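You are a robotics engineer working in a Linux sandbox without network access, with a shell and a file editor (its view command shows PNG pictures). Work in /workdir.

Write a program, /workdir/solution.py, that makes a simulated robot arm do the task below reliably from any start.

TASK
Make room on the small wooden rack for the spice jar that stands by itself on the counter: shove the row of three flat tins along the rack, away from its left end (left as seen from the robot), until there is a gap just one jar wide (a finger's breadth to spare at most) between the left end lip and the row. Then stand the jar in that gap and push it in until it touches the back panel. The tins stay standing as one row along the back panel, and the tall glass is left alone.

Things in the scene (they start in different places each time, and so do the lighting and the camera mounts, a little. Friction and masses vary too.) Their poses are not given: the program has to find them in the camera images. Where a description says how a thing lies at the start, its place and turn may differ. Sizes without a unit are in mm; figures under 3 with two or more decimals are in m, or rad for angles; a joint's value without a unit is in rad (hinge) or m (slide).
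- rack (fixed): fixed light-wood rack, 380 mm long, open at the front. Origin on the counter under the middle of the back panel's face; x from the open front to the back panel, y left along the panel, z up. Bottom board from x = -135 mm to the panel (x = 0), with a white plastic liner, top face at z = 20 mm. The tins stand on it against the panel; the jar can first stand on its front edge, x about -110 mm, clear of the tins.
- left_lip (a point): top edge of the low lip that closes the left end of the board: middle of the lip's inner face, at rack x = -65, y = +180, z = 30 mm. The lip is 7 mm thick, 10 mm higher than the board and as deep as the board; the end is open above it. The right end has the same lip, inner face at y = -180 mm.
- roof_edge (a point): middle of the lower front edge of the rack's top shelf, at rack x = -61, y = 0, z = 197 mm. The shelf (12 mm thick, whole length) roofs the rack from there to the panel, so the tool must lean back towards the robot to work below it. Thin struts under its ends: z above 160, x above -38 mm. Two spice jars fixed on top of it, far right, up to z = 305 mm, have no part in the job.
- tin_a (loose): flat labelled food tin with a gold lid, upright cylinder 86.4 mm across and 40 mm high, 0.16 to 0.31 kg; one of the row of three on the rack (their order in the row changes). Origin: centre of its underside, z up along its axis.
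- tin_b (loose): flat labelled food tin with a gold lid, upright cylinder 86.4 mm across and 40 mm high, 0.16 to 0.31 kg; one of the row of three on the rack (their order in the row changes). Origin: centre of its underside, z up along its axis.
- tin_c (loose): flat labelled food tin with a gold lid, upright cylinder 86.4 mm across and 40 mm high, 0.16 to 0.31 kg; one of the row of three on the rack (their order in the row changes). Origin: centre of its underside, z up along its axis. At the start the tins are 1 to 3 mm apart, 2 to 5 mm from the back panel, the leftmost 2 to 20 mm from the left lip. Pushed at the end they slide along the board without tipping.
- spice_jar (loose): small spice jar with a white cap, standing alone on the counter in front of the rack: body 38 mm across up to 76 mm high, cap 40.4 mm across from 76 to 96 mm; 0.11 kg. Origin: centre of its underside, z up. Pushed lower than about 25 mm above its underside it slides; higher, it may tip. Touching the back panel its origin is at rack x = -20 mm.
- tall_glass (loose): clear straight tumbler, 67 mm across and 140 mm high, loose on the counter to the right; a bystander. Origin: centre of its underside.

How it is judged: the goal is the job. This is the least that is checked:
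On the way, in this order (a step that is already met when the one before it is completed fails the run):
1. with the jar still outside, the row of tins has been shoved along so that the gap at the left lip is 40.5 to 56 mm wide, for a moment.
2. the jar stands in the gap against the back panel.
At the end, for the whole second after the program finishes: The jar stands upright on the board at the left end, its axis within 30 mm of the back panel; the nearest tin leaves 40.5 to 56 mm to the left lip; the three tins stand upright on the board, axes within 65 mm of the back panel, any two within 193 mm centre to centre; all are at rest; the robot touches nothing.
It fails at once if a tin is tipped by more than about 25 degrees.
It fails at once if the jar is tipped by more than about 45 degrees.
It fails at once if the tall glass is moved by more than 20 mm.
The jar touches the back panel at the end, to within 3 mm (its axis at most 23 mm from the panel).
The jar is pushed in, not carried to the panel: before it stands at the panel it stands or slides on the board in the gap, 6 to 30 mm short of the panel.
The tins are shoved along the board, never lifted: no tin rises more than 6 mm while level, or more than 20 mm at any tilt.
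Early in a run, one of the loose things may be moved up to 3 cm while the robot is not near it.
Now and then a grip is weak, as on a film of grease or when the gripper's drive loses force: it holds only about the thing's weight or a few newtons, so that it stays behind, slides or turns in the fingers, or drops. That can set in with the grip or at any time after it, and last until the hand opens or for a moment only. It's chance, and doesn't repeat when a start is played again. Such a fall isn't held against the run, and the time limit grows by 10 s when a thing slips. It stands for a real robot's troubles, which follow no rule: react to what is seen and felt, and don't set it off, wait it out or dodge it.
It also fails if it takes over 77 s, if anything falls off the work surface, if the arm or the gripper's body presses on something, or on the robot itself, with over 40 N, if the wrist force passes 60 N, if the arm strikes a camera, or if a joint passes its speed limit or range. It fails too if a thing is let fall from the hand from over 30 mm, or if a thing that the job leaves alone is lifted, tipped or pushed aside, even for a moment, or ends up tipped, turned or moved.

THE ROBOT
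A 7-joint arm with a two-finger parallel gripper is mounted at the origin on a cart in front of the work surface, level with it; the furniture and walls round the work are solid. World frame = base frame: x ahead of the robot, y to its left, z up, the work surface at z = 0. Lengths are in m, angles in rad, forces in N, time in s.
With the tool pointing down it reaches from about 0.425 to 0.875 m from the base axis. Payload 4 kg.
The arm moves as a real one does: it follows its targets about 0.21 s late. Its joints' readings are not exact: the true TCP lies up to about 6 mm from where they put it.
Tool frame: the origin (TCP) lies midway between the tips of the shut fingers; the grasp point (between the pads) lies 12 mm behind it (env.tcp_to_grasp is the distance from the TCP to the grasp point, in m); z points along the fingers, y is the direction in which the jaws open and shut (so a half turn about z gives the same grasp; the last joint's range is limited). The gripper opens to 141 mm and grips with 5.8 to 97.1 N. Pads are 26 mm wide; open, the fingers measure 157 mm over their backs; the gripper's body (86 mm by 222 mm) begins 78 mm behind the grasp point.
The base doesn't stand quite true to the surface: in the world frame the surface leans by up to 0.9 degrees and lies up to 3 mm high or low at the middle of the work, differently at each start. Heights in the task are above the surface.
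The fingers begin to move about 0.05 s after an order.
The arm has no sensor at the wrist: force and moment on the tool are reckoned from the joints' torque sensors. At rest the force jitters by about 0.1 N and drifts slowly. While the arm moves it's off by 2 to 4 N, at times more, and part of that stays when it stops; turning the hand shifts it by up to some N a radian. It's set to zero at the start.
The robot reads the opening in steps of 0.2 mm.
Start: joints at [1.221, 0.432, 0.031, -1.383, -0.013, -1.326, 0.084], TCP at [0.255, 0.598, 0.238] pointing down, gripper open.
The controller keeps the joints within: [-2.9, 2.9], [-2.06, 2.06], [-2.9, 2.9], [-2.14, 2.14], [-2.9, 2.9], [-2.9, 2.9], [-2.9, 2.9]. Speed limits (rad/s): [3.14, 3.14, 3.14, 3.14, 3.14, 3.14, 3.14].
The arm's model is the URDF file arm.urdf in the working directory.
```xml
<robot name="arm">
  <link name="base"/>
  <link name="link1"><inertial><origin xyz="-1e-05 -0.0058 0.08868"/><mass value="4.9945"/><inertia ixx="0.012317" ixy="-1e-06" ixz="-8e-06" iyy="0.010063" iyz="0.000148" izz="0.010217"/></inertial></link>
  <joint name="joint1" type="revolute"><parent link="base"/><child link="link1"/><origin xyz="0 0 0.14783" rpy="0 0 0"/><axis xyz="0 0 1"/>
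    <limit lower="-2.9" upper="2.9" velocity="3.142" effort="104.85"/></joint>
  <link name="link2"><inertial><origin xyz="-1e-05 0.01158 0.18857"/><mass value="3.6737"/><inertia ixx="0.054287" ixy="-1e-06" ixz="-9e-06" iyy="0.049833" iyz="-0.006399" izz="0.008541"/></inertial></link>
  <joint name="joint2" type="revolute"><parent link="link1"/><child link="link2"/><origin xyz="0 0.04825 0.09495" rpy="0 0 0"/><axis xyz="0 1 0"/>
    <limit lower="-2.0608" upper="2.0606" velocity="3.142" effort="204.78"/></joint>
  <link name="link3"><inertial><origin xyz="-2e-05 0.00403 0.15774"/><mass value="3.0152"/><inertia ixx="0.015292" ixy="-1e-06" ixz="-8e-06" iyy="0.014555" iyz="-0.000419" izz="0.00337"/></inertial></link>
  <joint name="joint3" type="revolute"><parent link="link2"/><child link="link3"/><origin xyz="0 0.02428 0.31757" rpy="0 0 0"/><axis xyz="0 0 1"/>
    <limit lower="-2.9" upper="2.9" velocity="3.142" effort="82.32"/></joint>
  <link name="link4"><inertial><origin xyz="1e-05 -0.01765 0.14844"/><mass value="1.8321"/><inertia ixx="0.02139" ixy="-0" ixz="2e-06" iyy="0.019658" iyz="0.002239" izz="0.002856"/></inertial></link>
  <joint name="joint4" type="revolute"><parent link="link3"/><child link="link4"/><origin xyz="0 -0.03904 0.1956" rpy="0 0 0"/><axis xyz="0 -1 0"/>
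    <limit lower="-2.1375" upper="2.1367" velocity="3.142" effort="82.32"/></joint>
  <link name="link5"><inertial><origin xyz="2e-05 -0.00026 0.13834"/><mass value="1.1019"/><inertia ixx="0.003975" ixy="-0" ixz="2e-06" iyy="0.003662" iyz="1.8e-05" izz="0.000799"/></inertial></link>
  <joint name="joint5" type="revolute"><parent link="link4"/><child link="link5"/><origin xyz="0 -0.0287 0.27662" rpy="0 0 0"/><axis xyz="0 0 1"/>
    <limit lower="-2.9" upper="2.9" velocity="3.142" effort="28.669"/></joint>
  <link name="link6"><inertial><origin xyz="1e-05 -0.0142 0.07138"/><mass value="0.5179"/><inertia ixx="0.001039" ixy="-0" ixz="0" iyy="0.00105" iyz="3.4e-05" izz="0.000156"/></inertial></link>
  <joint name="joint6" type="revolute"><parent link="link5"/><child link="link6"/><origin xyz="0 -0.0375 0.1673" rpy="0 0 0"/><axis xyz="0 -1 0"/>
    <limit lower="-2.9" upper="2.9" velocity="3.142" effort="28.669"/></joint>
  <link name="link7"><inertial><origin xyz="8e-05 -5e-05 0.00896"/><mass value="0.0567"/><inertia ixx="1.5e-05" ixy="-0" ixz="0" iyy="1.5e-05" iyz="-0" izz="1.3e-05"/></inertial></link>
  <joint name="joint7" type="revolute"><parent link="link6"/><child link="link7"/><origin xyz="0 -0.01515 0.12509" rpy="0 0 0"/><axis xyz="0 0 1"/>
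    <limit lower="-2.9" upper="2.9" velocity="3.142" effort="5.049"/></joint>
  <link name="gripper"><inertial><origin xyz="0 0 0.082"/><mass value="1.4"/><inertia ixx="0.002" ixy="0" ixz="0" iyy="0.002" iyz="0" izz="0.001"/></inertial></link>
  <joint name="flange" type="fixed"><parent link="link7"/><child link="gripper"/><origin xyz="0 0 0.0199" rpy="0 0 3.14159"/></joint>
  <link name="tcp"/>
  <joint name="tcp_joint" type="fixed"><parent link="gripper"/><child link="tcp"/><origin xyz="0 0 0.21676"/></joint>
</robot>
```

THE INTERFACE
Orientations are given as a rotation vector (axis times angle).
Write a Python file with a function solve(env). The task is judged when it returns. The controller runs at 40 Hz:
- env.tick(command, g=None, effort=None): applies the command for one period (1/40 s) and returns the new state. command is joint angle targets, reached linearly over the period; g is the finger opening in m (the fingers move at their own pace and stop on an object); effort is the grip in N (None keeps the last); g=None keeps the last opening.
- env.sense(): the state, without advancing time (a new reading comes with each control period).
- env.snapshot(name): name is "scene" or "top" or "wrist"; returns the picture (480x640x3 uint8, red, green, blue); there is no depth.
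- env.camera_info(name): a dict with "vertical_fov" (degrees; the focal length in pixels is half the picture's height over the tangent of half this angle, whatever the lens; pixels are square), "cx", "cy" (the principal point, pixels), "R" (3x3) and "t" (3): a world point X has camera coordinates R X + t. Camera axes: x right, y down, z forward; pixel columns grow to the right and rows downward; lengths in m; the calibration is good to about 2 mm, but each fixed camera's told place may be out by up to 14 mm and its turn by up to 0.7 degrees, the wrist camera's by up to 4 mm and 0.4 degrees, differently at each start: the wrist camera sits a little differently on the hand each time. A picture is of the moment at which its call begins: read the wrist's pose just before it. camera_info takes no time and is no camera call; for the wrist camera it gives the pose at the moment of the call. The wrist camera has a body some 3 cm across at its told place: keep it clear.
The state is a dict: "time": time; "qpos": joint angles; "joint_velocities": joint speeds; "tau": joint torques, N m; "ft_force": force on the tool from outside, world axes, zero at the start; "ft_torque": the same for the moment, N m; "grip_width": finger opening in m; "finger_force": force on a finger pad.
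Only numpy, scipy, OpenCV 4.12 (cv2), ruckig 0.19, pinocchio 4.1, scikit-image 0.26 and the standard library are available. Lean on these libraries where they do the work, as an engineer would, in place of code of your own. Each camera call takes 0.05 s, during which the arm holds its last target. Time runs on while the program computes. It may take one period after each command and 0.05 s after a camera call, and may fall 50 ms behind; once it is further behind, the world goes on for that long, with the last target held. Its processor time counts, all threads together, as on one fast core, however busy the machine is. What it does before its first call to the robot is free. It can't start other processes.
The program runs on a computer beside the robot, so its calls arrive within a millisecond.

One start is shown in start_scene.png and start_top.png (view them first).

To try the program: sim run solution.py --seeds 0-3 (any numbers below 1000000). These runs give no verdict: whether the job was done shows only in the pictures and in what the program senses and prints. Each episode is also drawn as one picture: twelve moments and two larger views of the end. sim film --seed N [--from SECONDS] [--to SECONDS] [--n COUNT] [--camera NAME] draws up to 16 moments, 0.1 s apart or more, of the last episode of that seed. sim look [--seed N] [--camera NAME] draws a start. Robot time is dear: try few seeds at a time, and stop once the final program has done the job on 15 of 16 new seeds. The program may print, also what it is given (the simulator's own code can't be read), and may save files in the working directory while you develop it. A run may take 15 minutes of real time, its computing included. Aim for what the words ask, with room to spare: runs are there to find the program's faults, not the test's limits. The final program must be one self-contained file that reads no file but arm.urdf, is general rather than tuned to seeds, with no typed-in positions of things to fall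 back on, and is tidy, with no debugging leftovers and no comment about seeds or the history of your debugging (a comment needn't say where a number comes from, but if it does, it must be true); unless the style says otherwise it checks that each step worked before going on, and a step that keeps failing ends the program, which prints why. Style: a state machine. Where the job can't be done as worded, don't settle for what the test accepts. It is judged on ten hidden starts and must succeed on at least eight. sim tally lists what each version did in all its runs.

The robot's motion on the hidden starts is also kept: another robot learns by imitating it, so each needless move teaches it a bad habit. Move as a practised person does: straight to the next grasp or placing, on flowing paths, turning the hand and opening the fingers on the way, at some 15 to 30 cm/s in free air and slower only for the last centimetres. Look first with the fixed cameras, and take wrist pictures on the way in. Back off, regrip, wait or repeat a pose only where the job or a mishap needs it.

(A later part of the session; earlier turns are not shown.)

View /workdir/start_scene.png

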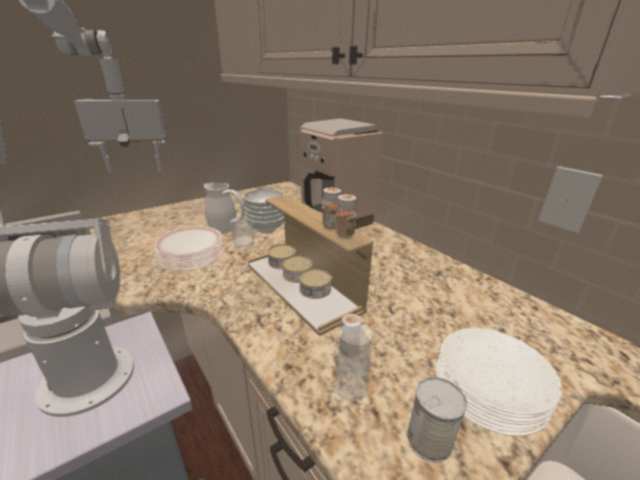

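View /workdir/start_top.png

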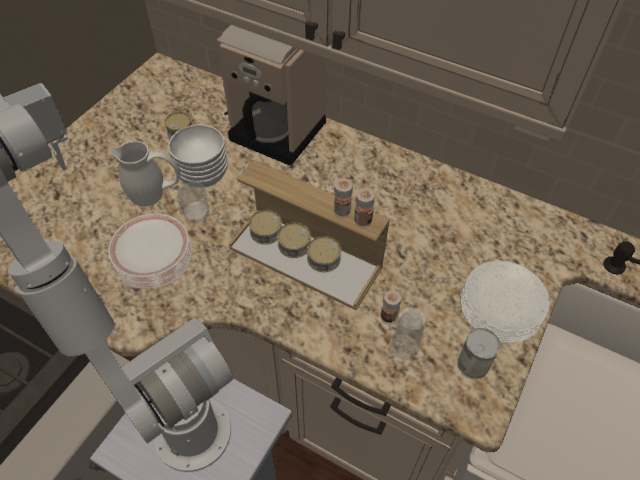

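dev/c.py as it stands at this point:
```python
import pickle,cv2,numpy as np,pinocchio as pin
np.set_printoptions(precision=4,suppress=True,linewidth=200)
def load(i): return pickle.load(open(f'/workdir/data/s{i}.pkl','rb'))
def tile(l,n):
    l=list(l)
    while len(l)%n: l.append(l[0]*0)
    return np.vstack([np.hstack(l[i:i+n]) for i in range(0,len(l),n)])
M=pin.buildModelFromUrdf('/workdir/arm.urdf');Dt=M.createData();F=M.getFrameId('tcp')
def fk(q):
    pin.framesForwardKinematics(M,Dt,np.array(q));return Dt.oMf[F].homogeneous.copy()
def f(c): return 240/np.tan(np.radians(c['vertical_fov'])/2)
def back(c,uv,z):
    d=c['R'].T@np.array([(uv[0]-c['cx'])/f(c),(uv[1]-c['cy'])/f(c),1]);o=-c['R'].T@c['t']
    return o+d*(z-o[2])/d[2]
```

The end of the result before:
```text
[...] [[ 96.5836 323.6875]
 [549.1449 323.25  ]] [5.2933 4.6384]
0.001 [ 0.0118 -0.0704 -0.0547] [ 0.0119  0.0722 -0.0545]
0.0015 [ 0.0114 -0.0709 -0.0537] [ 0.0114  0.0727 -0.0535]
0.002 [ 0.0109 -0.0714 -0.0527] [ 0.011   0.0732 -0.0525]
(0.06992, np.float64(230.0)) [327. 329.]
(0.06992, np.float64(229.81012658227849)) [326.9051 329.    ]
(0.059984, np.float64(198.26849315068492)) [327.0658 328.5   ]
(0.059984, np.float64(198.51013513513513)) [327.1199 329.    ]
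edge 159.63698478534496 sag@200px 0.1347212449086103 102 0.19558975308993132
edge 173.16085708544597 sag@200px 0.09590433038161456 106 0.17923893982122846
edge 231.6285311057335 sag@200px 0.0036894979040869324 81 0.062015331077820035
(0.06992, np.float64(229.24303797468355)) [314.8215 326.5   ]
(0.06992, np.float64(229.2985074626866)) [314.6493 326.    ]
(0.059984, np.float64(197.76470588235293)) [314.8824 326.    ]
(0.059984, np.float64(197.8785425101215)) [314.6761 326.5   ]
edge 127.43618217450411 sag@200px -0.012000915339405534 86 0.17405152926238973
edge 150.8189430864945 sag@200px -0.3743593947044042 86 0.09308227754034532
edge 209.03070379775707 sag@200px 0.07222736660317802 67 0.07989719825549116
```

```bash
cd /workdir; cat > dev/head.py <<'E'
"""Make room on the rack for the spice jar, stand the jar there and push it to the back panel.

A state machine (class Job): look, reach_tins, shove, fetch_jar, carry, stand, push, verify.
Lengths are in m, angles in rad. Places are in the rack's frame unless called world.
"""
from collections import deque

import cv2
import numpy as np
import pinocchio as pin
from scipy.optimize import least_squares
from scipy.spatial.transform import Rotation

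# The things
BOARD_FRONT, BOARD_TOP = -0.135, 0.020
LIP_Y, LIP_TOP = 0.180, 0.030
ROOF_BOX = ((-0.061, -0.190, 0.197), (0.012, 0.190, 0.209))
PANEL_BOX = ((0.0, -0.190, 0.0), (0.012, 0.190, 0.209))
BOARD_BOX = ((BOARD_FRONT, -0.190, 0.0), (0.0, 0.190, LIP_TOP))
STRUT_BOX = ((-0.038, -0.190, 0.160), (0.0, 0.190, 0.197))
SHELF_JARS_BOX = ((-0.055, -0.175, 0.209), (0.0, -0.060, 0.305))
TIN_R, TIN_TOP = 0.0432, 0.060
JAR_R, CAP_R, JAR_H = 0.019, 0.0202, 0.096
GLASS_R, GLASS_H = 0.0335, 0.140

# The hand, in the tool frame
FINGER_HALF_WIDTH, FINGER_THICK = 0.013, 0.009
PAD_END = (0.0115, 0.0014, -0.054)  # bright upper end of a pad; y from the pad's face


class Failure(Exception):
    """A step cannot be done; the message says why."""


# ---------------------------------------------------------------- geometry

def frame(position, rotvec):
    T = np.eye(4)
    T[:3, :3], T[:3, 3] = Rotation.from_rotvec(rotvec).as_matrix(), position
    return T


def apply(T, points):
    return np.asarray(points) @ T[:3, :3].T + T[:3, 3]


def grid(*axes):
    return np.stack(np.meshgrid(*axes, indexing="ij"), -1).reshape(-1, len(axes))


def corners(box):
    return grid(*zip(*box))


def span(middle, reach, step):
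    count = int(round(reach / step))
    return middle + step * np.arange(-count, count + 1)


def ring(radius, z, count, middle=0.0, half_arc=np.pi):
    """Points on a level circle round the z axis, or on an arc of it."""
    a = middle + half_arc * (2 * (np.arange(count) + 0.5) / count - 1)
    return np.column_stack([radius * np.cos(a), radius * np.sin(a), np.full(count, z)])


def cylinder(xy, radius, low, high):
    return np.vstack([ring(radius, low, 16), ring(radius, high, 16)]) + [*xy, 0]


def hand_boxes(opening):
    """Body, the bracket behind it, and each finger with its carriage."""
    boxes = [((-0.028, -0.111, -0.217), (0.028, 0.111, -0.100)),
             ((-0.061, -0.020, -0.130), (-0.028, 0.020, -0.093))]
    for side in (-1, 1):
        face = side * opening / 2
        boxes += [((-FINGER_HALF_WIDTH, face, -0.090), (FINGER_HALF_WIDTH, face + side * 0.012, 0)),
                  ((-0.024, face, -0.100), (0.024, face + side * 0.042, -0.088))]
    return boxes


# ---------------------------------------------------------------- perception

class View:
    """A picture with its calibration, and the solids known to block parts of it."""

    def __init__(self, image, info):
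        self.image = image.astype(np.float32)
        self.R = np.asarray(info["R"])
        self.eye = -self.R.T @ info["t"]
        self.focal = image.shape[0] / 2 / np.tan(np.radians(info["vertical_fov"]) / 2)
        self.centre = np.array([info["cx"], info["cy"]])
        self.blockers = []

    def project(self, world):
        p = (world - self.eye) @ self.R.T
        return p[..., :2] / np.maximum(p[..., 2:], 0.01) * self.focal + self.centre

    def ray(self, pixel):
        d = np.append((pixel - self.centre) / self.focal, 1.0) @ self.R
        return d / np.linalg.norm(d)

    def eye_in(self, T):
        return apply(np.linalg.inv(T), self.eye)

    def clear_mask(self, solids=()):
        """1 where neither the blockers nor these convex solids (world points) are seen."""
        mask = np.zeros(self.image.shape[:2], np.uint8)
        mask[4:-4, 4:-4] = 1
        for solid in [*self.blockers, *solids]:
            hull = cv2.convexHull(np.round(self.project(solid)).astype(np.int32))
            cv2.fillConvexPoly(mask, hull, 0)
            cv2.polylines(mask, [hull], True, 0, 4)
        return mask


def sample(image, pixels):
    """Values of an image at a 1-d or 2-d array of pixel positions; 0 outside it."""
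    table = pixels.reshape(len(pixels), -1, 2).astype(np.float32)
    values = cv2.remap(image, table, None, cv2.INTER_LINEAR)
    return values.reshape(pixels.shape[:-1] + image.shape[2:])


def find_edges(view, feature, world, outward, reach):
    """Look across each outline point, within reach pixels, for the steepest outward fall.

    Returns the pixels found, the outline's normals in the picture and the size of each fall.
    """
    pixels = view.project(world)
    along = view.project(world + 1e-3 * np.cross(outward, [0, 0, 1])) - pixels
    normals = along[:, ::-1] * [1, -1] / np.linalg.norm(along, axis=1, keepdims=True)
    normals *= np.sign(np.sum(normals * (view.project(world + 1e-3 * outward) - pixels), 1))[:, None]
    steps = span(0, reach + 1.5, 0.5)
    profile = sample(feature, pixels[:, None] + steps[:, None] * normals[:, None])
    fall = profile[:, :-4] - profile[:, 4:]
    best = fall[:, 1:-1].argmax(1) + 1
    a, b, c = (fall[np.arange(len(fall)), best + k] for k in (-1, 0, 1))
    shift = steps[best + 2] + 0.5 * np.clip(0.5 * (c - a) / np.maximum(2 * b - a - c, 1e-3), -1, 1)
    return pixels + shift[:, None] * normals, normals, b


def wrist_camera_shift(view, tool, opening):
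    """How far the wrist camera is from its told place (tool frame), from the pads' bright ends."""
    A, b = np.zeros((3, 3)), np.zeros(3)
    for side in (-1, 1):
        mark = apply(tool, [PAD_END[0], side * (opening / 2 + PAD_END[1]), PAD_END[2]])
        u, v = np.round(view.project(mark)).astype(int) - 22
        patch = view.image[v:v + 55, u:u + 44].mean(2)
        bright = patch > (np.median(patch) + np.percentile(patch, 95)) / 2
        count, labels, stats, _ = cv2.connectedComponentsWithStats(bright.astype(np.uint8))
        if count < 2:
            raise Failure("the finger pads are not seen by the wrist camera")
        rows, cols = np.nonzero(labels == 1 + stats[1:, cv2.CC_STAT_AREA].argmax())
        end = (rows > rows.min() + 1) & (rows < rows.min() + 10)
        d = view.ray(np.array([u + cols[end].mean(), v + rows.min() - 0.5]))
        across = np.eye(3) - np.outer(d, d)
        A, b = A + across, b + across @ mark
    return (np.linalg.solve(A, b) - view.eye) @ tool[:3, :3]


def search_rack(view):
    """Rough pose of the rack and places of the tins, from the pale liner in a fixed camera."""
    step, middle = 0.005, -0.07
    xs, ys = np.arange(0.25, 1.0, step), np.arange(-0.55, 0.55, step)
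    plane = grid(xs, ys, [BOARD_TOP]).reshape(len(xs), len(ys), 3)
    plan = sample(view.image[..., 2].copy(), view.project(plane))
    tins = np.array([[-0.0467, LIP_Y - 0.011 - TIN_R - k * (2 * TIN_R + 0.002)] for k in range(3)])
    u, v = np.meshgrid(span(0, 0.15, step), span(0, 0.23, step), indexing="ij")
    matches = []
    for yaw in np.radians(np.arange(-36, 37, 3)):
        c, s = np.cos(yaw), np.sin(yaw)
        x, y = c * u + s * v + middle, c * v - s * u
        on_tin = np.min([np.hypot(x + 0.04, y - tin[1]) for tin in tins], 0) < 0.05
        between_lips = np.abs(y) < LIP_Y
        template = np.select([on_tin | (x > 0) & between_lips, (x > BOARD_FRONT) & between_lips],
                             [-0.3, 1.0]).astype(np.float32)
        _, score, _, (j, i) = cv2.minMaxLoc(cv2.matchTemplate(plan, template, cv2.TM_CCOEFF_NORMED))
        origin = [xs[i] - u[0, 0] - middle * c, ys[j] - v[0, 0] - middle * s, 0]
        matches.append((score, frame(origin, [0, 0, yaw])))
    score, rack = max(matches, key=lambda match: match[0])
    return (rack, tins) if score > 0.5 else None


def rack_outline(view, rack, tins, solids):
    """Visible points of the liner's border and the lids' rims: points, normals, tin (-1: liner)."""
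    eye = view.eye_in(rack)
    ys, xs = span(0, 0.172, 0.004), np.arange(-0.128, -0.006, 0.003)
    parts = [(grid([BOARD_FRONT], ys, [BOARD_TOP]), (-1, 0, 0), -1),
             (grid([0.0], ys, [BOARD_TOP]), (1, 0, 0), -1)]
    for side in (-1, 1):
        z = LIP_TOP - 0.002 if side * eye[1] > LIP_Y else BOARD_TOP
        parts.append((grid(xs, [side * LIP_Y], [z]), (0, side, 0), -1))
    parts += [(ring(TIN_R, TIN_TOP, 48) + [*tin, 0], ring(1, 0, 48), k) for k, tin in enumerate(tins)]
    points = np.vstack([p for p, _, _ in parts])
    normals = np.vstack([np.broadcast_to(n, p.shape) for p, n, _ in parts])
    owner = np.concatenate([np.full(len(p), k) for p, _, k in parts])

    pixels = view.project(apply(rack, points))
    above = [apply(rack, solid) for solid in (corners(ROOF_BOX), *solids)]
    row = [apply(rack, cylinder(tin, TIN_R + 0.001, BOARD_TOP, TIN_TOP)) for tin in tins]
    seen = np.where(owner < 0, sample(view.clear_mask(above + row), pixels),
                    sample(view.clear_mask(above), pixels)) > 0
    return points[seen], normals[seen], owner[seen]


def fit_rack(view, rack, tins, search=0.0, level=False, solids=()):
    """Refine the rack's pose and the tins' places on the picture's edges; None if they don't fit.

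    search is how far off the guess may be; level keeps its height and tilt; solids block the view.
    """
    pale = view.image[..., 2].copy()
    gold = 2 * (view.image[..., 1] - 1.15 * pale)
    pivot = frame([BOARD_FRONT / 2, LIP_Y / 2, BOARD_TOP], [0, 0, 0])
    unpivot = np.linalg.inv(pivot)
    slack = np.array([0.02, 0.02, 0.004, 0.002, 0.002, 0.05] + [0.01] * 6)
    if level:
        slack[2:5] = 1e-5

    if search:
        points, normals, owner = rack_outline(view, rack, tins, solids)
        shifts = grid(span(0, search, 0.003), span(0, search, 0.003), [0])
        clear = view.clear_mask()
        score = np.zeros(len(shifts))
        for feature, part in ((pale, owner < 0), (gold, owner >= 0)):
            if part.sum() > 1:
                p, n = points[part][::2] + shifts[:, None], 0.0025 * normals[part][::2]
                inner, outer = view.project(apply(rack, p - n)), view.project(apply(rack, p + n))
                fall = np.clip(sample(feature, inner) - sample(feature, outer), -40, 40)
                score += np.sum(fall * sample(clear, outer), 1)
        rack = rack @ frame(shifts[score.argmax()], [0, 0, 0])

    def unpack(x):
        x = x * slack
        return rack @ pivot @ frame(x[:3], x[3:6]) @ unpivot, tins + x[6:].reshape(3, 2)

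    x = np.zeros(12)
    pixels_per_m = view.focal / np.linalg.norm(view.eye - apply(rack, pivot[:3, 3]))
    for reach in (0.012, 0.005, 0.002):
        pose, places = unpack(x)
        points, normals, owner = rack_outline(view, pose, places, solids)
        if np.sum(owner < 0) < 30:
            return None
        world, reach = apply(pose, points), max(2, reach * pixels_per_m)
        on_liner, on_lid = (find_edges(view, f, world, normals @ pose[:3, :3].T, reach) for f in (pale, gold))
        found, across = np.where(owner[:, None] < 0, on_liner[0], on_lid[0]), on_liner[1]
        sharp = np.where(owner < 0, on_liner[2], on_lid[2]) > 10

        def misfit(x):
            new_pose, new_places = unpack(x)
            moved = np.pad(new_places - places, ((0, 1), (0, 1)))[owner]
            off = np.sum((view.project(apply(new_pose, points + moved)) - found) * across, 1)
            return np.concatenate([off * sharp, x])

        fit = least_squares(misfit, x, loss="soft_l1", f_scale=0.6, max_nfev=6)
        x = fit.x
    good = sharp & (np.abs(fit.fun[:len(sharp)]) < 1.5)
    if good[owner < 0].mean() < 0.5 or good[owner == 0].sum() < 12:
        return None
    return unpack(x)
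E
cat > dev/t1.py <<'E'
import sys;sys.path.insert(0,'dev')
from c import *
from head import *
import time
def draw(v,rack,tins,k=1):
    o=cv2.resize(v.image[...,::-1].astype('u1'),None,fx=k,fy=k,interpolation=cv2.INTER_CUBIC)
    for p in v.project(apply(rack,rack_outline(v,rack,tins,())[0])): cv2.circle(o,tuple(np.round((p+.5)*k-.5).astype(int)),1,(0,0,255),-1)
    return o
def desc(r): return np.r_[apply(r[0],[-.06,.18,.02])*1e3,np.degrees(Rotation.from_matrix(r[0][:3,:3]).as_rotvec()),r[1].ravel()*1e3].round(1)
if __name__=='__main__':
  out=[];R={}
  for i in range(16):
    v=View(*load(i)['top']);t=time.time();r=search_rack(v);t1=time.time();r=fit_rack(v,*r,level=True);R[i]=r
    print(i,desc(r),round(t1-t,3),round(time.time()-t1,3));out.append(draw(v,*r,2)[300:660,400:900])
  cv2.imwrite('pics/a.png',tile(out,4));out=[]
  for i,fn in enumerate(('0.70','0.66')):
    d=load(i);sh=wrist_camera_shift(View(*d['wrist']),fk(d['s']['qpos']),d['s']['grip_width']);print('shift',sh)
    T,log,tr=pickle.load(open(f'data/ex_{fn}.pkl','rb'))
    for d in log[1:]:
        v=View(*d['wrist']);T=fk(d['s']['qpos']);v.eye=v.eye+T[:3,:3]@sh;v.blockers=[apply(T,corners(b)) for b in hand_boxes(d['s']['grip_width'])]
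        t=time.time();r=fit_rack(v,*R[i],search=.042);t=time.time()-t
        print(r and desc(r),round(t,3),np.linalg.norm(d['s']['joint_velocities']).round(2))
        if r: out.append(draw(v,*r))
  cv2.imwrite('pics/b.png',tile(out[:4]+out[-9:-1],3))
E
OMP_NUM_THREADS=1 python3 dev/t1.py
```

View /workdir/pics/b.png

```text
0 [679.2  44.3  20.    0.   -0.  -11.  -47.6 134.1 -47.8  45.4 -47.1 -44.5] 0.121 0.112
1 [571.2  63.7  20.    0.    0.    8.7 -49.4 122.9 -49.4  34.4 -49.1 -53.4] 0.047 0.08
2 [635.5 105.6  20.    0.   -0.   -9.1 -47.6 131.9 -47.7  42.9 -47.9 -46.4] 0.045 0.077
3 [578.5 136.2  20.   -0.   -0.    1.9 -48.7 125.  -49.1  34.4 -48.8 -53.3] 0.045 0.083
4 [649.   52.1  20.   -0.    0.   -9.4 -49.  121.3 -49.1  33.1 -48.4 -53.9] 0.046 0.085
5 [575.6 185.7  20.    0.    0.   -5.5 -49.  124.5 -49.4  35.1 -49.1 -52.6] 0.045 0.077
6 [582.7  82.5  20.    0.    0.   -2.2 -48.8 128.4 -48.7  39.1 -48.4 -48.8] 0.045 0.079
7 [583.2 107.6  20.    0.   -0.   -5.6 -48.6 134.2 -48.   44.2 -48.6 -45.2] 0.046 0.085
8 [532.7  63.7  20.    0.   -0.    5.8 -48.2 123.3 -48.2  35.5 -48.3 -53.7] 0.045 0.077
9 [533.8 190.4  20.   -0.    0.    5.5 -49.3 133.4 -49.1  44.5 -49.3 -43.3] 0.046 0.076
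10 [601.5 154.4  20.    0.    0.   -8.1 -48.2 119.4 -48.3  30.8 -48.  -57.7] 0.045 0.056
11 [591.9 165.1  20.   -0.    0.   -9.6 -50.6 130.  -49.7  43.4 -49.2 -44.6] 0.039 0.064
12 [549.4 238.9  20.    0.   -0.   -7.  -47.9 121.6 -48.   33.  -48.6 -56.2] 0.037 0.048
13 [571.8 274.6  20.    0.   -0.   -5.3 -48.4 136.2 -48.1  48.4 -48.5 -42.2] 0.042 0.058
14 [561.  102.   20.   -0.   -0.    8.2 -48.4 126.6 -48.3  38.5 -48.  -49.8] 0.036 0.055
15 [599.  129.2  20.    0.   -0.   -9.9 -47.8 119.7 -48.2  31.4 -48.  -57. ] 0.034 0.049
shift [ 0.0014 -0.002   0.0005]
[663.   47.1  17.1  -0.    0.   -9.9 -46.9 132.7 -46.8  44.4 -47.6 -43.6] 0.123 0.02
[663.   47.   17.3  -0.    0.   -9.9 -46.9 132.7 -46.8  44.5 -47.6 -43.8] 0.125 0.42
[662.8  46.9  20.2  -0.1  -0.   -9.8 -47.1 132.9 -47.2  45.6 -47.1 -44.5] 0.066 0.0
[662.7  46.9  20.3  -0.   -0.   -9.8 -47.  133.  -47.2  45.5 -47.1 -44.5] 0.059 0.27
[662.5  46.8  20.6  -0.   -0.   -9.8 -47.1 133.  -47.2  45.7 -47.1 -44.5] 0.069 0.0
[662.   47.8  19.9   0.   -0.1  -9.8 -46.8 132.5 -47.   44.7 -47.1 -43.5] 0.099 0.88
[661.5  49.4  21.2   0.1   0.   -9.9 -47.5 131.7 -47.4  44.2 -46.9 -44.6] 0.07 0.03
[661.   49.7  20.8   0.    0.1  -9.9 -47.7 131.4 -47.6  44.2 -47.3 -44.8] 0.064 0.91
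[658.6  47.8  24.4   1.7  -0.1  -9.6 -48.4 133.7 -47.8  47.5 -46.8 -41.5] 0.086 0.01
shift [ 0.0012  0.0018 -0.0001]
[582.   43.2  14.6  -0.2  -0.    9.4 -46.9 124.1 -46.8  34.4 -49.1 -53.4] 0.077 0.01
[581.8  43.1  15.   -0.   -0.    9.5 -46.7 124.2 -46.9  34.6 -49.1 -53.4] 0.064 0.53
[581.8  43.   15.4  -0.   -0.    9.5 -46.8 124.1 -46.9  34.6 -49.1 -53.4] 0.065 0.01
[581.7  42.9  15.5  -0.   -0.    9.4 -46.8 124.2 -46.8  34.5 -49.1 -53.4] 0.1 0.53
[581.3  42.6  15.5  -0.   -0.    9.4 -46.7 124.3 -46.8  34.8 -49.1 -53.4] 0.087 0.01
[581.1  43.3  15.5  -0.1  -0.    9.3 -47.  124.3 -46.9  34.5 -48.3 -52.2] 0.091 0.96
[580.2  44.4  17.7   0.    0.1   9.3 -47.5 123.4 -47.5  34.7 -47.6 -52.6] 0.098 0.01
[579.6  44.4  17.3   0.    0.1   9.3 -47.7 123.1 -47.5  34.8 -47.7 -52.7] 0.113 0.66
[578.   42.4  20.    1.4   0.7   9.7 -48.9 125.7 -48.2  37.4 -47.6 -50.4] 0.098 0.01
```

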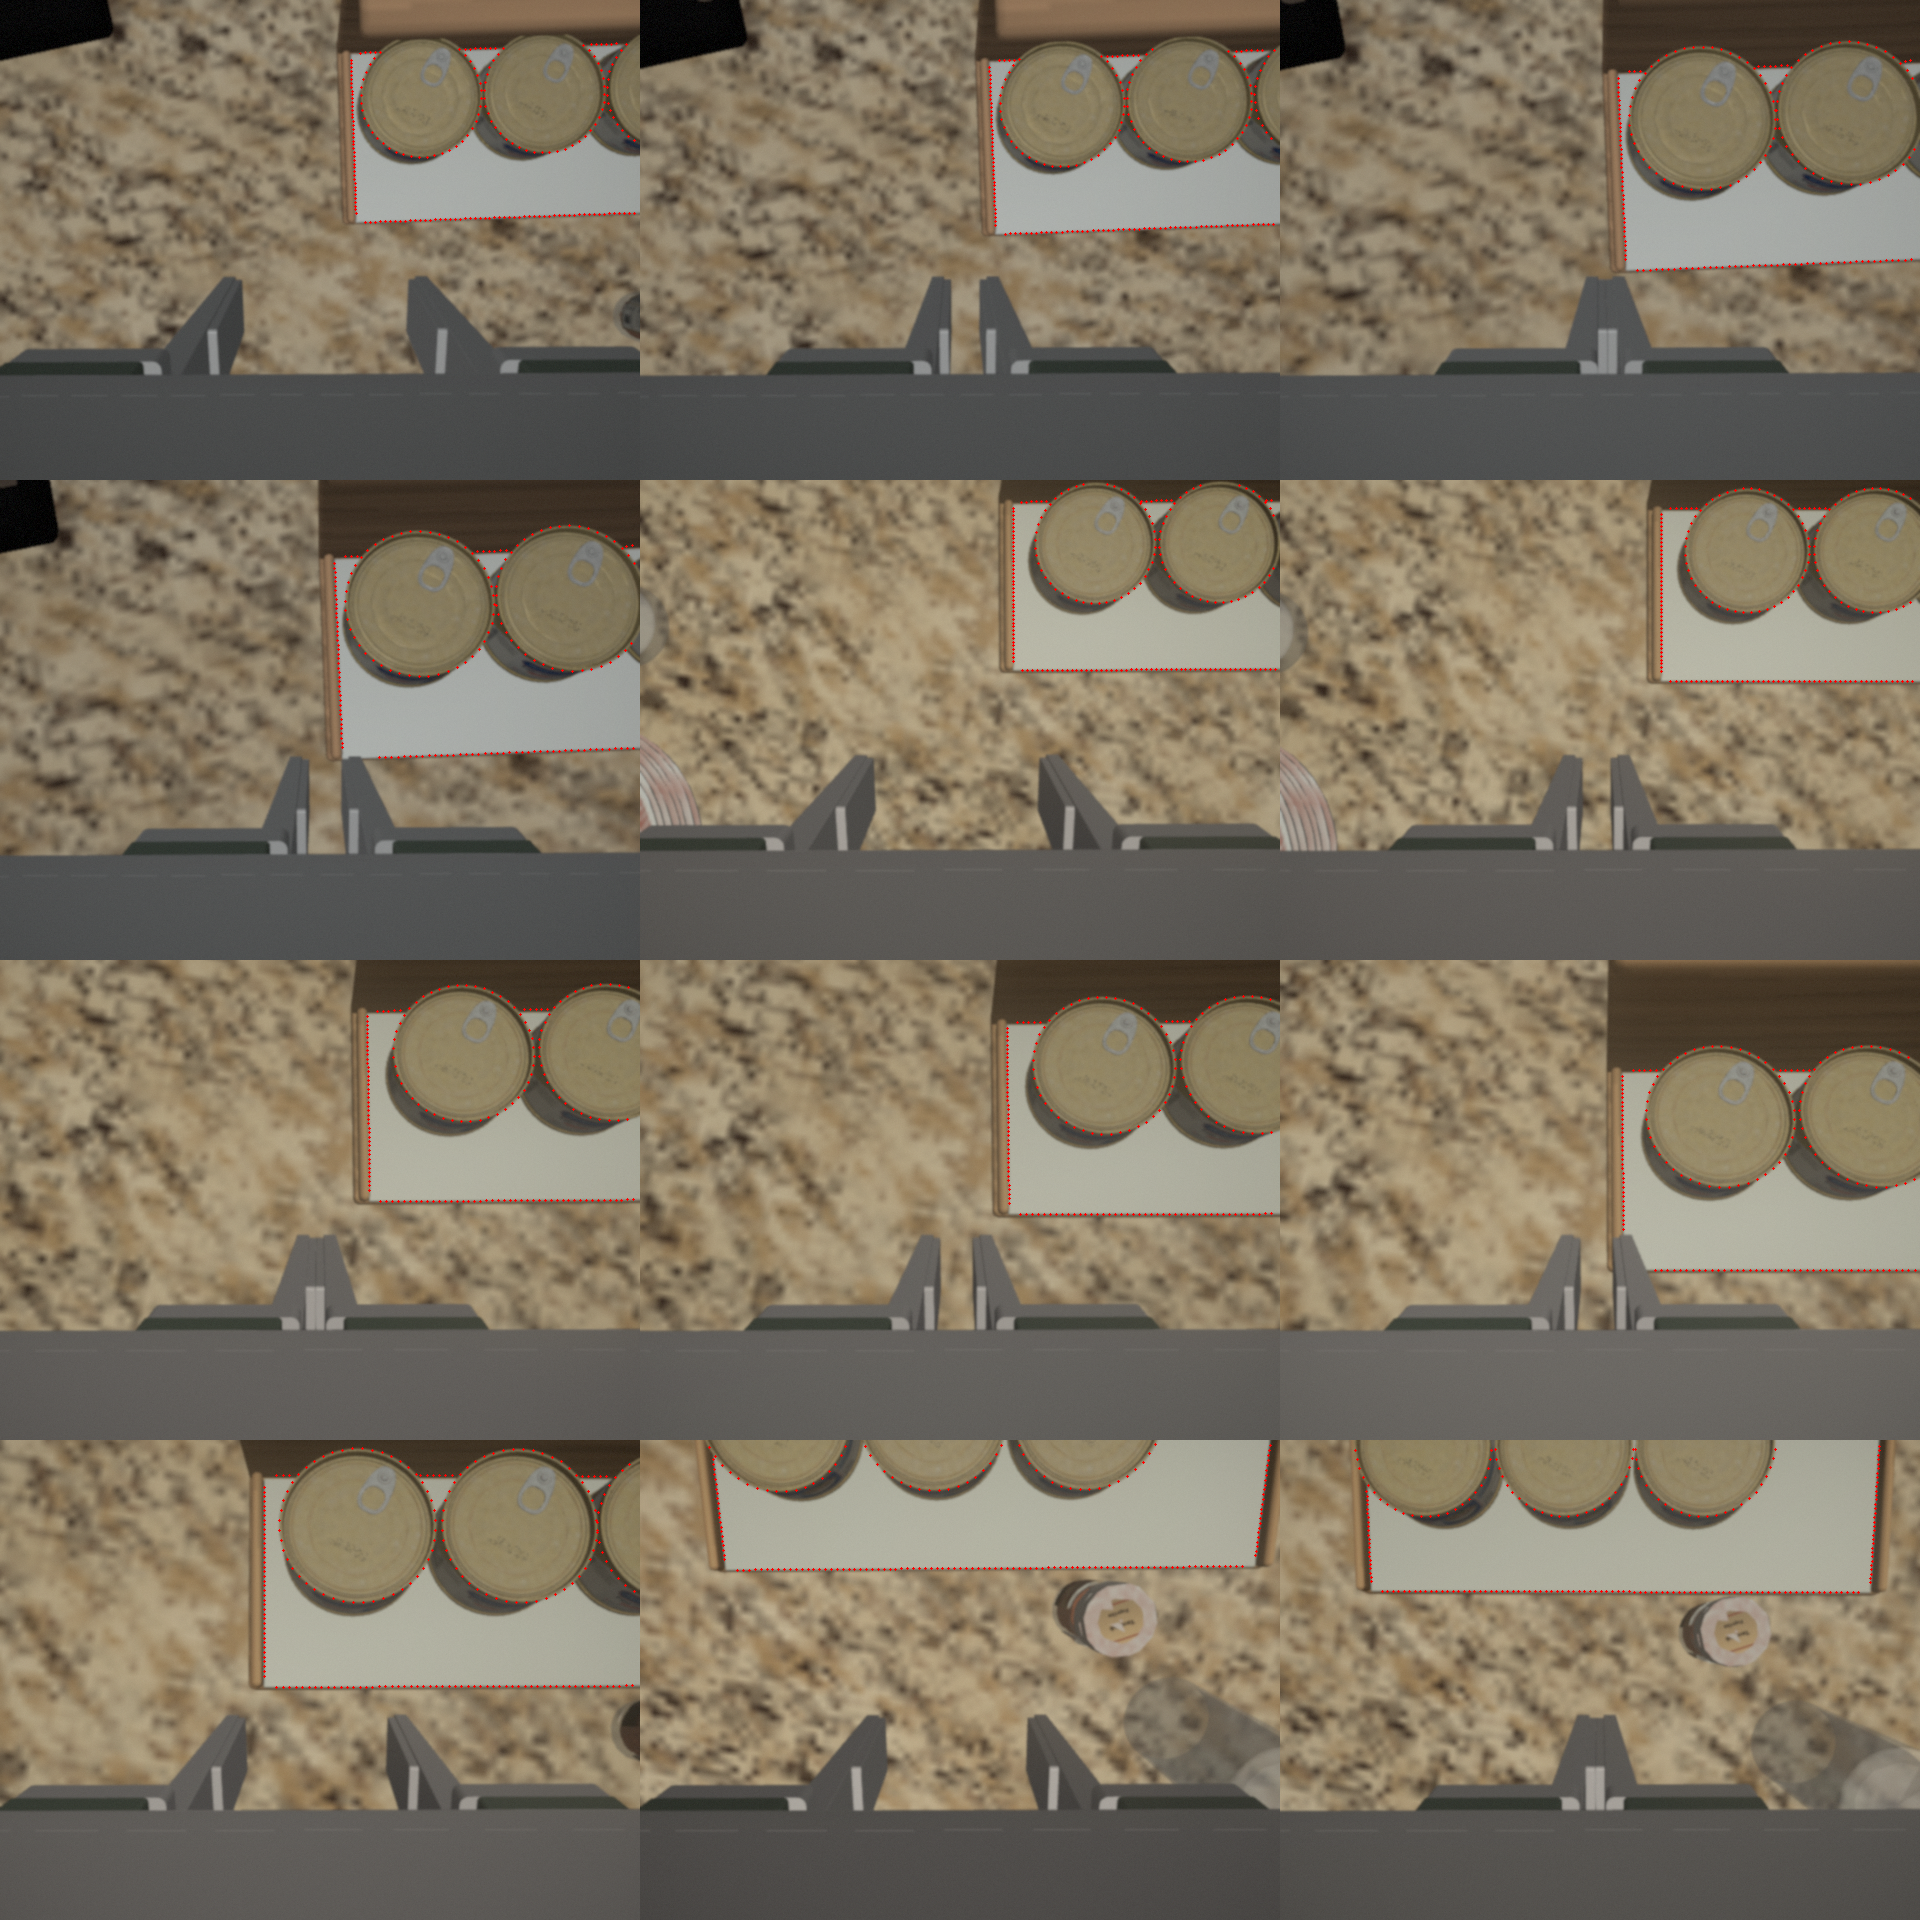

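```bash
cd /workdir; python3 - <<'E'
s=open('dev/head.py').read()
a=s.index('        def misfit(x):');b=s.index('    if good[owner < 0].mean()')
s=s[:a]+'''        def misfit(x):
            new_pose, new_places = unpack(x)
            moved = np.vstack([new_places - places, [0, 0]])[owner] @ np.eye(2, 3)
            return np.sum((view.project(apply(new_pose, points + moved)) - found) * across, 1)

        x, off = robust_step(misfit, x, sharp)
    good = sharp & (np.abs(off) < 1.5)
'''+s[b:]
s=s.replace('def wrist_camera_shift','''def robust_step(misfit, x, used):
    """One Gauss-Newton step on misfit(x) in pixels, outliers weighted down, x held near zero."""
    start, J = misfit(x), approx_fprime(x, misfit, 1e-4)
    new, off = x, start
    for scale in (8, 4, 2, 1, 0.7, 0.7):
        weighted = J.T * used / (1 + (off / scale) ** 2)
        new = np.linalg.solve(weighted @ J + np.eye(len(x)), weighted @ (J @ x - start))
        off = start + J @ (new - x)
    return new, off


def wrist_camera_shift''').replace('import least_squares','import approx_fprime').replace('Rotation.from_rotvec(rotvec).as_matrix(), position','pin.exp3(np.array(rotvec, float)), position')
open('dev/head.py','w').write(s)
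E
OMP_NUM_THREADS=1 python3 dev/t1.py | tail -24
cat > dev/t2.py <<'E'
import sys;sys.path.insert(0,'dev')
from t1 import *
caps=[(234,170),(777,130),(1198,228),(1537,102),(264,658),(502,560),(992,520),(1526,566),(159,1055),(730,1090),None,(1508,968),(245,1552),(721,1441),(1125,1450),None]
gl=[(367,275),(864,187),(1343,240),(1896,232),(408,642),(831,698),(1299,677),(1881,630),(340,1113),(864,1082),(1312,1095),(1876,1106),(334,1466),(913,1525),(1358,1576),(1751,1566)]
px=lambda p:np.array([(p[0]%486)/2.7+270-.3,(p[1]%432)/2.7+220-.3])
def hit(v,rack,uv,z):
    d=v.ray(uv);return apply(np.linalg.inv(rack),v.eye+d*(z-v.eye[2])/d[2])
if __name__=='__main__':
  A=[];B=[];G=[];W=[]
  for i in range(16):
    v=View(*load(i)['top']);rack,tins=fit_rack(v,*search_rack(v),level=True)
    g=hit(v,rack,px(gl[i]),.14);ref=np.median(sample(v.image,v.project(apply(rack,grid(span(-.22,.06,.01),span(0,.25,.01),[0])))),0)
    e=v.eye_in(rack);az=np.arctan2(*(e-g)[1::-1])
    G.append([sample(v.image,v.project(apply(rack,ring(r,z,9,az,1)+[*g[:2],0]))).mean(0)/ref for r,z in((.03,.01),(.033,.04),(.033,.07),(.033,.11),(.015,.14))])
    bowl=None
    if not caps[i]: continue
    j=hit(v,rack,px(caps[i]),.096);print(i,j[:2],g[:2],np.linalg.norm((j-g)[:2]).round(3),apply(rack,j)[:2],apply(rack,g)[:2],ref)
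    az=np.arctan2(*(e-j)[1::-1])
    A.append([sample(v.image,v.project(apply(rack,ring(.0195,z,7,az,.8)+[*j[:2],0]))).mean(0)/ref for z in np.arange(.092,0,-.005)])
    B.append([sample(v.image,v.project(apply(rack,ring(r,.096,12)+[*j[:2],0]))).mean(0)/ref for r in(.004,.008,.012,.016,.018)])
  for X in(A,B,G): print(np.hstack([np.mean(X,0),np.std(X,0)]).round(2))
E
python3 dev/t2.py
```

```text
12 [549.4 238.9  20.    0.   -0.   -7.  -48.1 121.2 -48.1  33.  -48.7 -56.4] 0.035 0.019
13 [571.7 274.3  20.    0.   -0.   -5.2 -48.5 136.3 -48.1  48.5 -48.7 -42. ] 0.034 0.016
14 [560.9 102.   20.   -0.   -0.    8.2 -48.4 126.3 -48.3  38.5 -48.1 -49.8] 0.034 0.017
15 [599.  129.1  20.    0.    0.   -9.9 -47.8 119.4 -48.4  31.4 -47.9 -57.1] 0.032 0.016
shift [ 0.0014 -0.002   0.0005]
[663.   47.1  17.2  -0.    0.   -9.8 -46.9 132.8 -46.8  44.4 -47.6 -43.7] 0.051 0.02
[663.   47.   17.   -0.    0.   -9.9 -46.9 132.8 -46.8  44.5 -47.6 -44. ] 0.039 0.42
[662.8  47.   20.8  -0.   -0.   -9.8 -47.3 133.  -47.3  45.7 -47.  -44.5] 0.036 0.0
[662.7  46.9  20.8  -0.   -0.   -9.8 -47.2 133.1 -47.3  45.6 -47.  -44.5] 0.034 0.27
[662.5  46.8  21.   -0.   -0.   -9.8 -47.3 133.  -47.4  45.7 -47.  -44.5] 0.036 0.0
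[662.1  47.7  20.3   0.   -0.   -9.8 -47.  132.6 -47.2  44.8 -47.2 -43.5] 0.042 0.88
[661.5  49.5  21.    0.    0.   -9.9 -47.4 131.5 -47.3  44.1 -46.9 -44.7] 0.035 0.03
[661.   49.7  20.8   0.    0.   -9.9 -47.7 131.3 -47.5  44.1 -47.3 -44.8] 0.039 0.91
[659.8  49.7  20.5   0.1   0.   -9.9 -47.6 132.2 -47.8  44.6 -47.4 -44.4] 0.048 0.01
shift [ 0.0012  0.0018 -0.0001]
[582.   43.4  16.   -0.    0.    9.4 -47.3 124.3 -47.1  34.8 -49.1 -53.7] 0.039 0.01
[581.8  43.3  16.2  -0.    0.    9.5 -47.1 124.4 -47.3  34.9 -49.1 -53.7] 0.04 0.53
[581.8  43.1  16.2  -0.    0.    9.4 -47.1 124.3 -47.1  34.9 -49.1 -53.7] 0.036 0.01
[581.7  43.   16.3  -0.    0.    9.4 -47.1 124.4 -47.   34.8 -49.1 -53.7] 0.036 0.53
[581.5  42.7  16.1  -0.   -0.    9.4 -47.  124.4 -46.9  34.9 -49.1 -53.7] 0.036 0.01
[581.2  43.2  16.1  -0.   -0.    9.3 -47.2 124.4 -47.   34.7 -48.4 -51.8] 0.043 0.96
[580.2  44.4  17.7   0.    0.    9.3 -47.5 123.5 -47.4  34.7 -52.6 -47.1] 0.042 0.01
[579.6  44.4  17.3   0.    0.    9.3 -47.6 123.2 -47.5  34.7 -47.7 -52.7] 0.044 0.66
[578.7  44.4  16.5   0.1   0.1   9.4 -48.2 123.6 -48.1  34.8 -48.  -52.8] 0.05 0.01
0 [-0.2193 -0.0539] [-0.264  -0.2122] 0.164 [ 0.4784 -0.1551] [ 0.4044 -0.302 ] [163.4668 144.875  117.9082]
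1 [-0.1833 -0.0535] [-0.2466 -0.1391] 0.106 [ 0.4848 -0.1857] [ 0.4352 -0.2799] [154.4297 134.5684 105.7969]
2 [-0.2458 -0.1359] [-0.214  -0.2565] 0.125 [ 0.4021 -0.1775] [ 0.4146 -0.3016] [164.9141 144.8594 116.7539]
3 [-0.1866  0.0375] [-0.2106 -0.3025] 0.341 [ 0.4566 -0.0104] [ 0.4439 -0.351 ] [158.8125 139.7949 114.7969]
4 [-0.2446 -0.1225] [-0.1937 -0.2261] 0.115 [ 0.4177 -0.2162] [ 0.4512 -0.3267] [149.125  133.0781 108.8242]
5 [-0.1929  0.0094] [-0.2056 -0.3196] 0.329 [0.4269 0.0287] [ 0.3826 -0.2976] [145.3594 130.1484 108.0078]
6 [-0.2142  0.1252] [-0.2424 -0.1951] 0.322 [0.4265 0.0337] [ 0.386  -0.2853] [138.5957 124.1016 102.6406]
7 [-0.2072  0.0294] [-0.1458 -0.2737] 0.309 [ 0.422 -0.028] [ 0.4535 -0.3356] [147.     129.4199 105.625 ]
8 [-0.1949  0.0055] [-0.2331 -0.1615] 0.171 [ 0.416  -0.1234] [ 0.3948 -0.2934] [150.3242 134.6602 111.4062]
9 [-0.1986 -0.1762] [-0.1756 -0.2853] 0.111 [ 0.43   -0.1774] [ 0.4634 -0.2838] [145.8594 130.0469 107.9062]
11 [-0.1847  0.0032] [-0.1453 -0.3429] 0.348 [0.4394 0.0117] [ 0.4205 -0.3361] [153.5225 134.7695 108.8359]
12 [-0.1628 -0.2859] [-0.0712 -0.3159] 0.096 [ 0.3902 -0.2108] [ 0.4775 -0.2518] [151.     133.7568 109.4922]
13 [-0.1083 -0.2393] [-0.1235 -0.4284] 0.19 [ 0.4853 -0.1389] [ 0.4529 -0.3257] [149.0635 133.9824 111.0283]
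14 [-0.1951  0.0247] [-0.2898 -0.1983] 0.242 [ 0.4493 -0.0709] [ 0.3873 -0.3051] [157.8457 137.8633 112.2783]
[[0.71 0.77 0.89 0.08 0.08 0.1 ]
 [0.6  0.66 0.76 0.05 0.05 0.06]
 [0.58 0.63 0.74 0.05 0.06 0.07]
 [0.61 0.63 0.71 0.06 0.05 0.07]
 [0.72 0.64 0.66 0.06 0.04 0.06]
 [0.79 0.65 0.63 0.04 0.05 0.05]
 [0.71 0.6  0.6  0.06 0.05 0.05]
 [0.64 0.6  0.63 0.06 0.07 0.08]
 [0.58 0.55 0.57 0.06 0.07 0.09]
 [0.52 0.48 0.48 0.05 0.06 0.06]
 [0.51 0.47 0.48 0.05 0.05 0.06]
 [0.51 0.48 0.5  0.05 0.06 0.07]
 [0.51 0.48 0.5  0.05 0.06 0.08]
 [0.49 0.46 0.48 0.06 0.08 0.1 ]
 [0.48 0.45 0.47 0.07 0.09 0.11]
 [0.5  0.47 0.5  0.08 0.09 0.1 ]
 [0.63 0.63 0.66 0.07 0.08 0.09]
 [0.78 0.81 0.85 0.05 0.06 0.07]
 [0.87 0.89 0.93 0.06 0.07 0.07]]
[[0.94 0.91 0.9  0.03 0.03 0.04]
 [0.98 0.93 0.89 0.01 0.02 0.02]
 [1.05 1.04 1.12 0.01 0.01 0.02]
 [1.09 1.12 1.3  0.01 0.02 0.02]
 [1.05 1.09 1.26 0.03 0.03 0.04]]
[[0.86 0.9  0.96 0.03 0.03 0.04]
 [0.85 0.89 0.95 0.04 0.04 0.05]
 [0.82 0.86 0.92 0.05 0.05 0.06]
 [0.77 0.82 0.9  0.05 0.06 0.06]
 [1.   1.1  1.25 0.03 0.03 0.03]]
```

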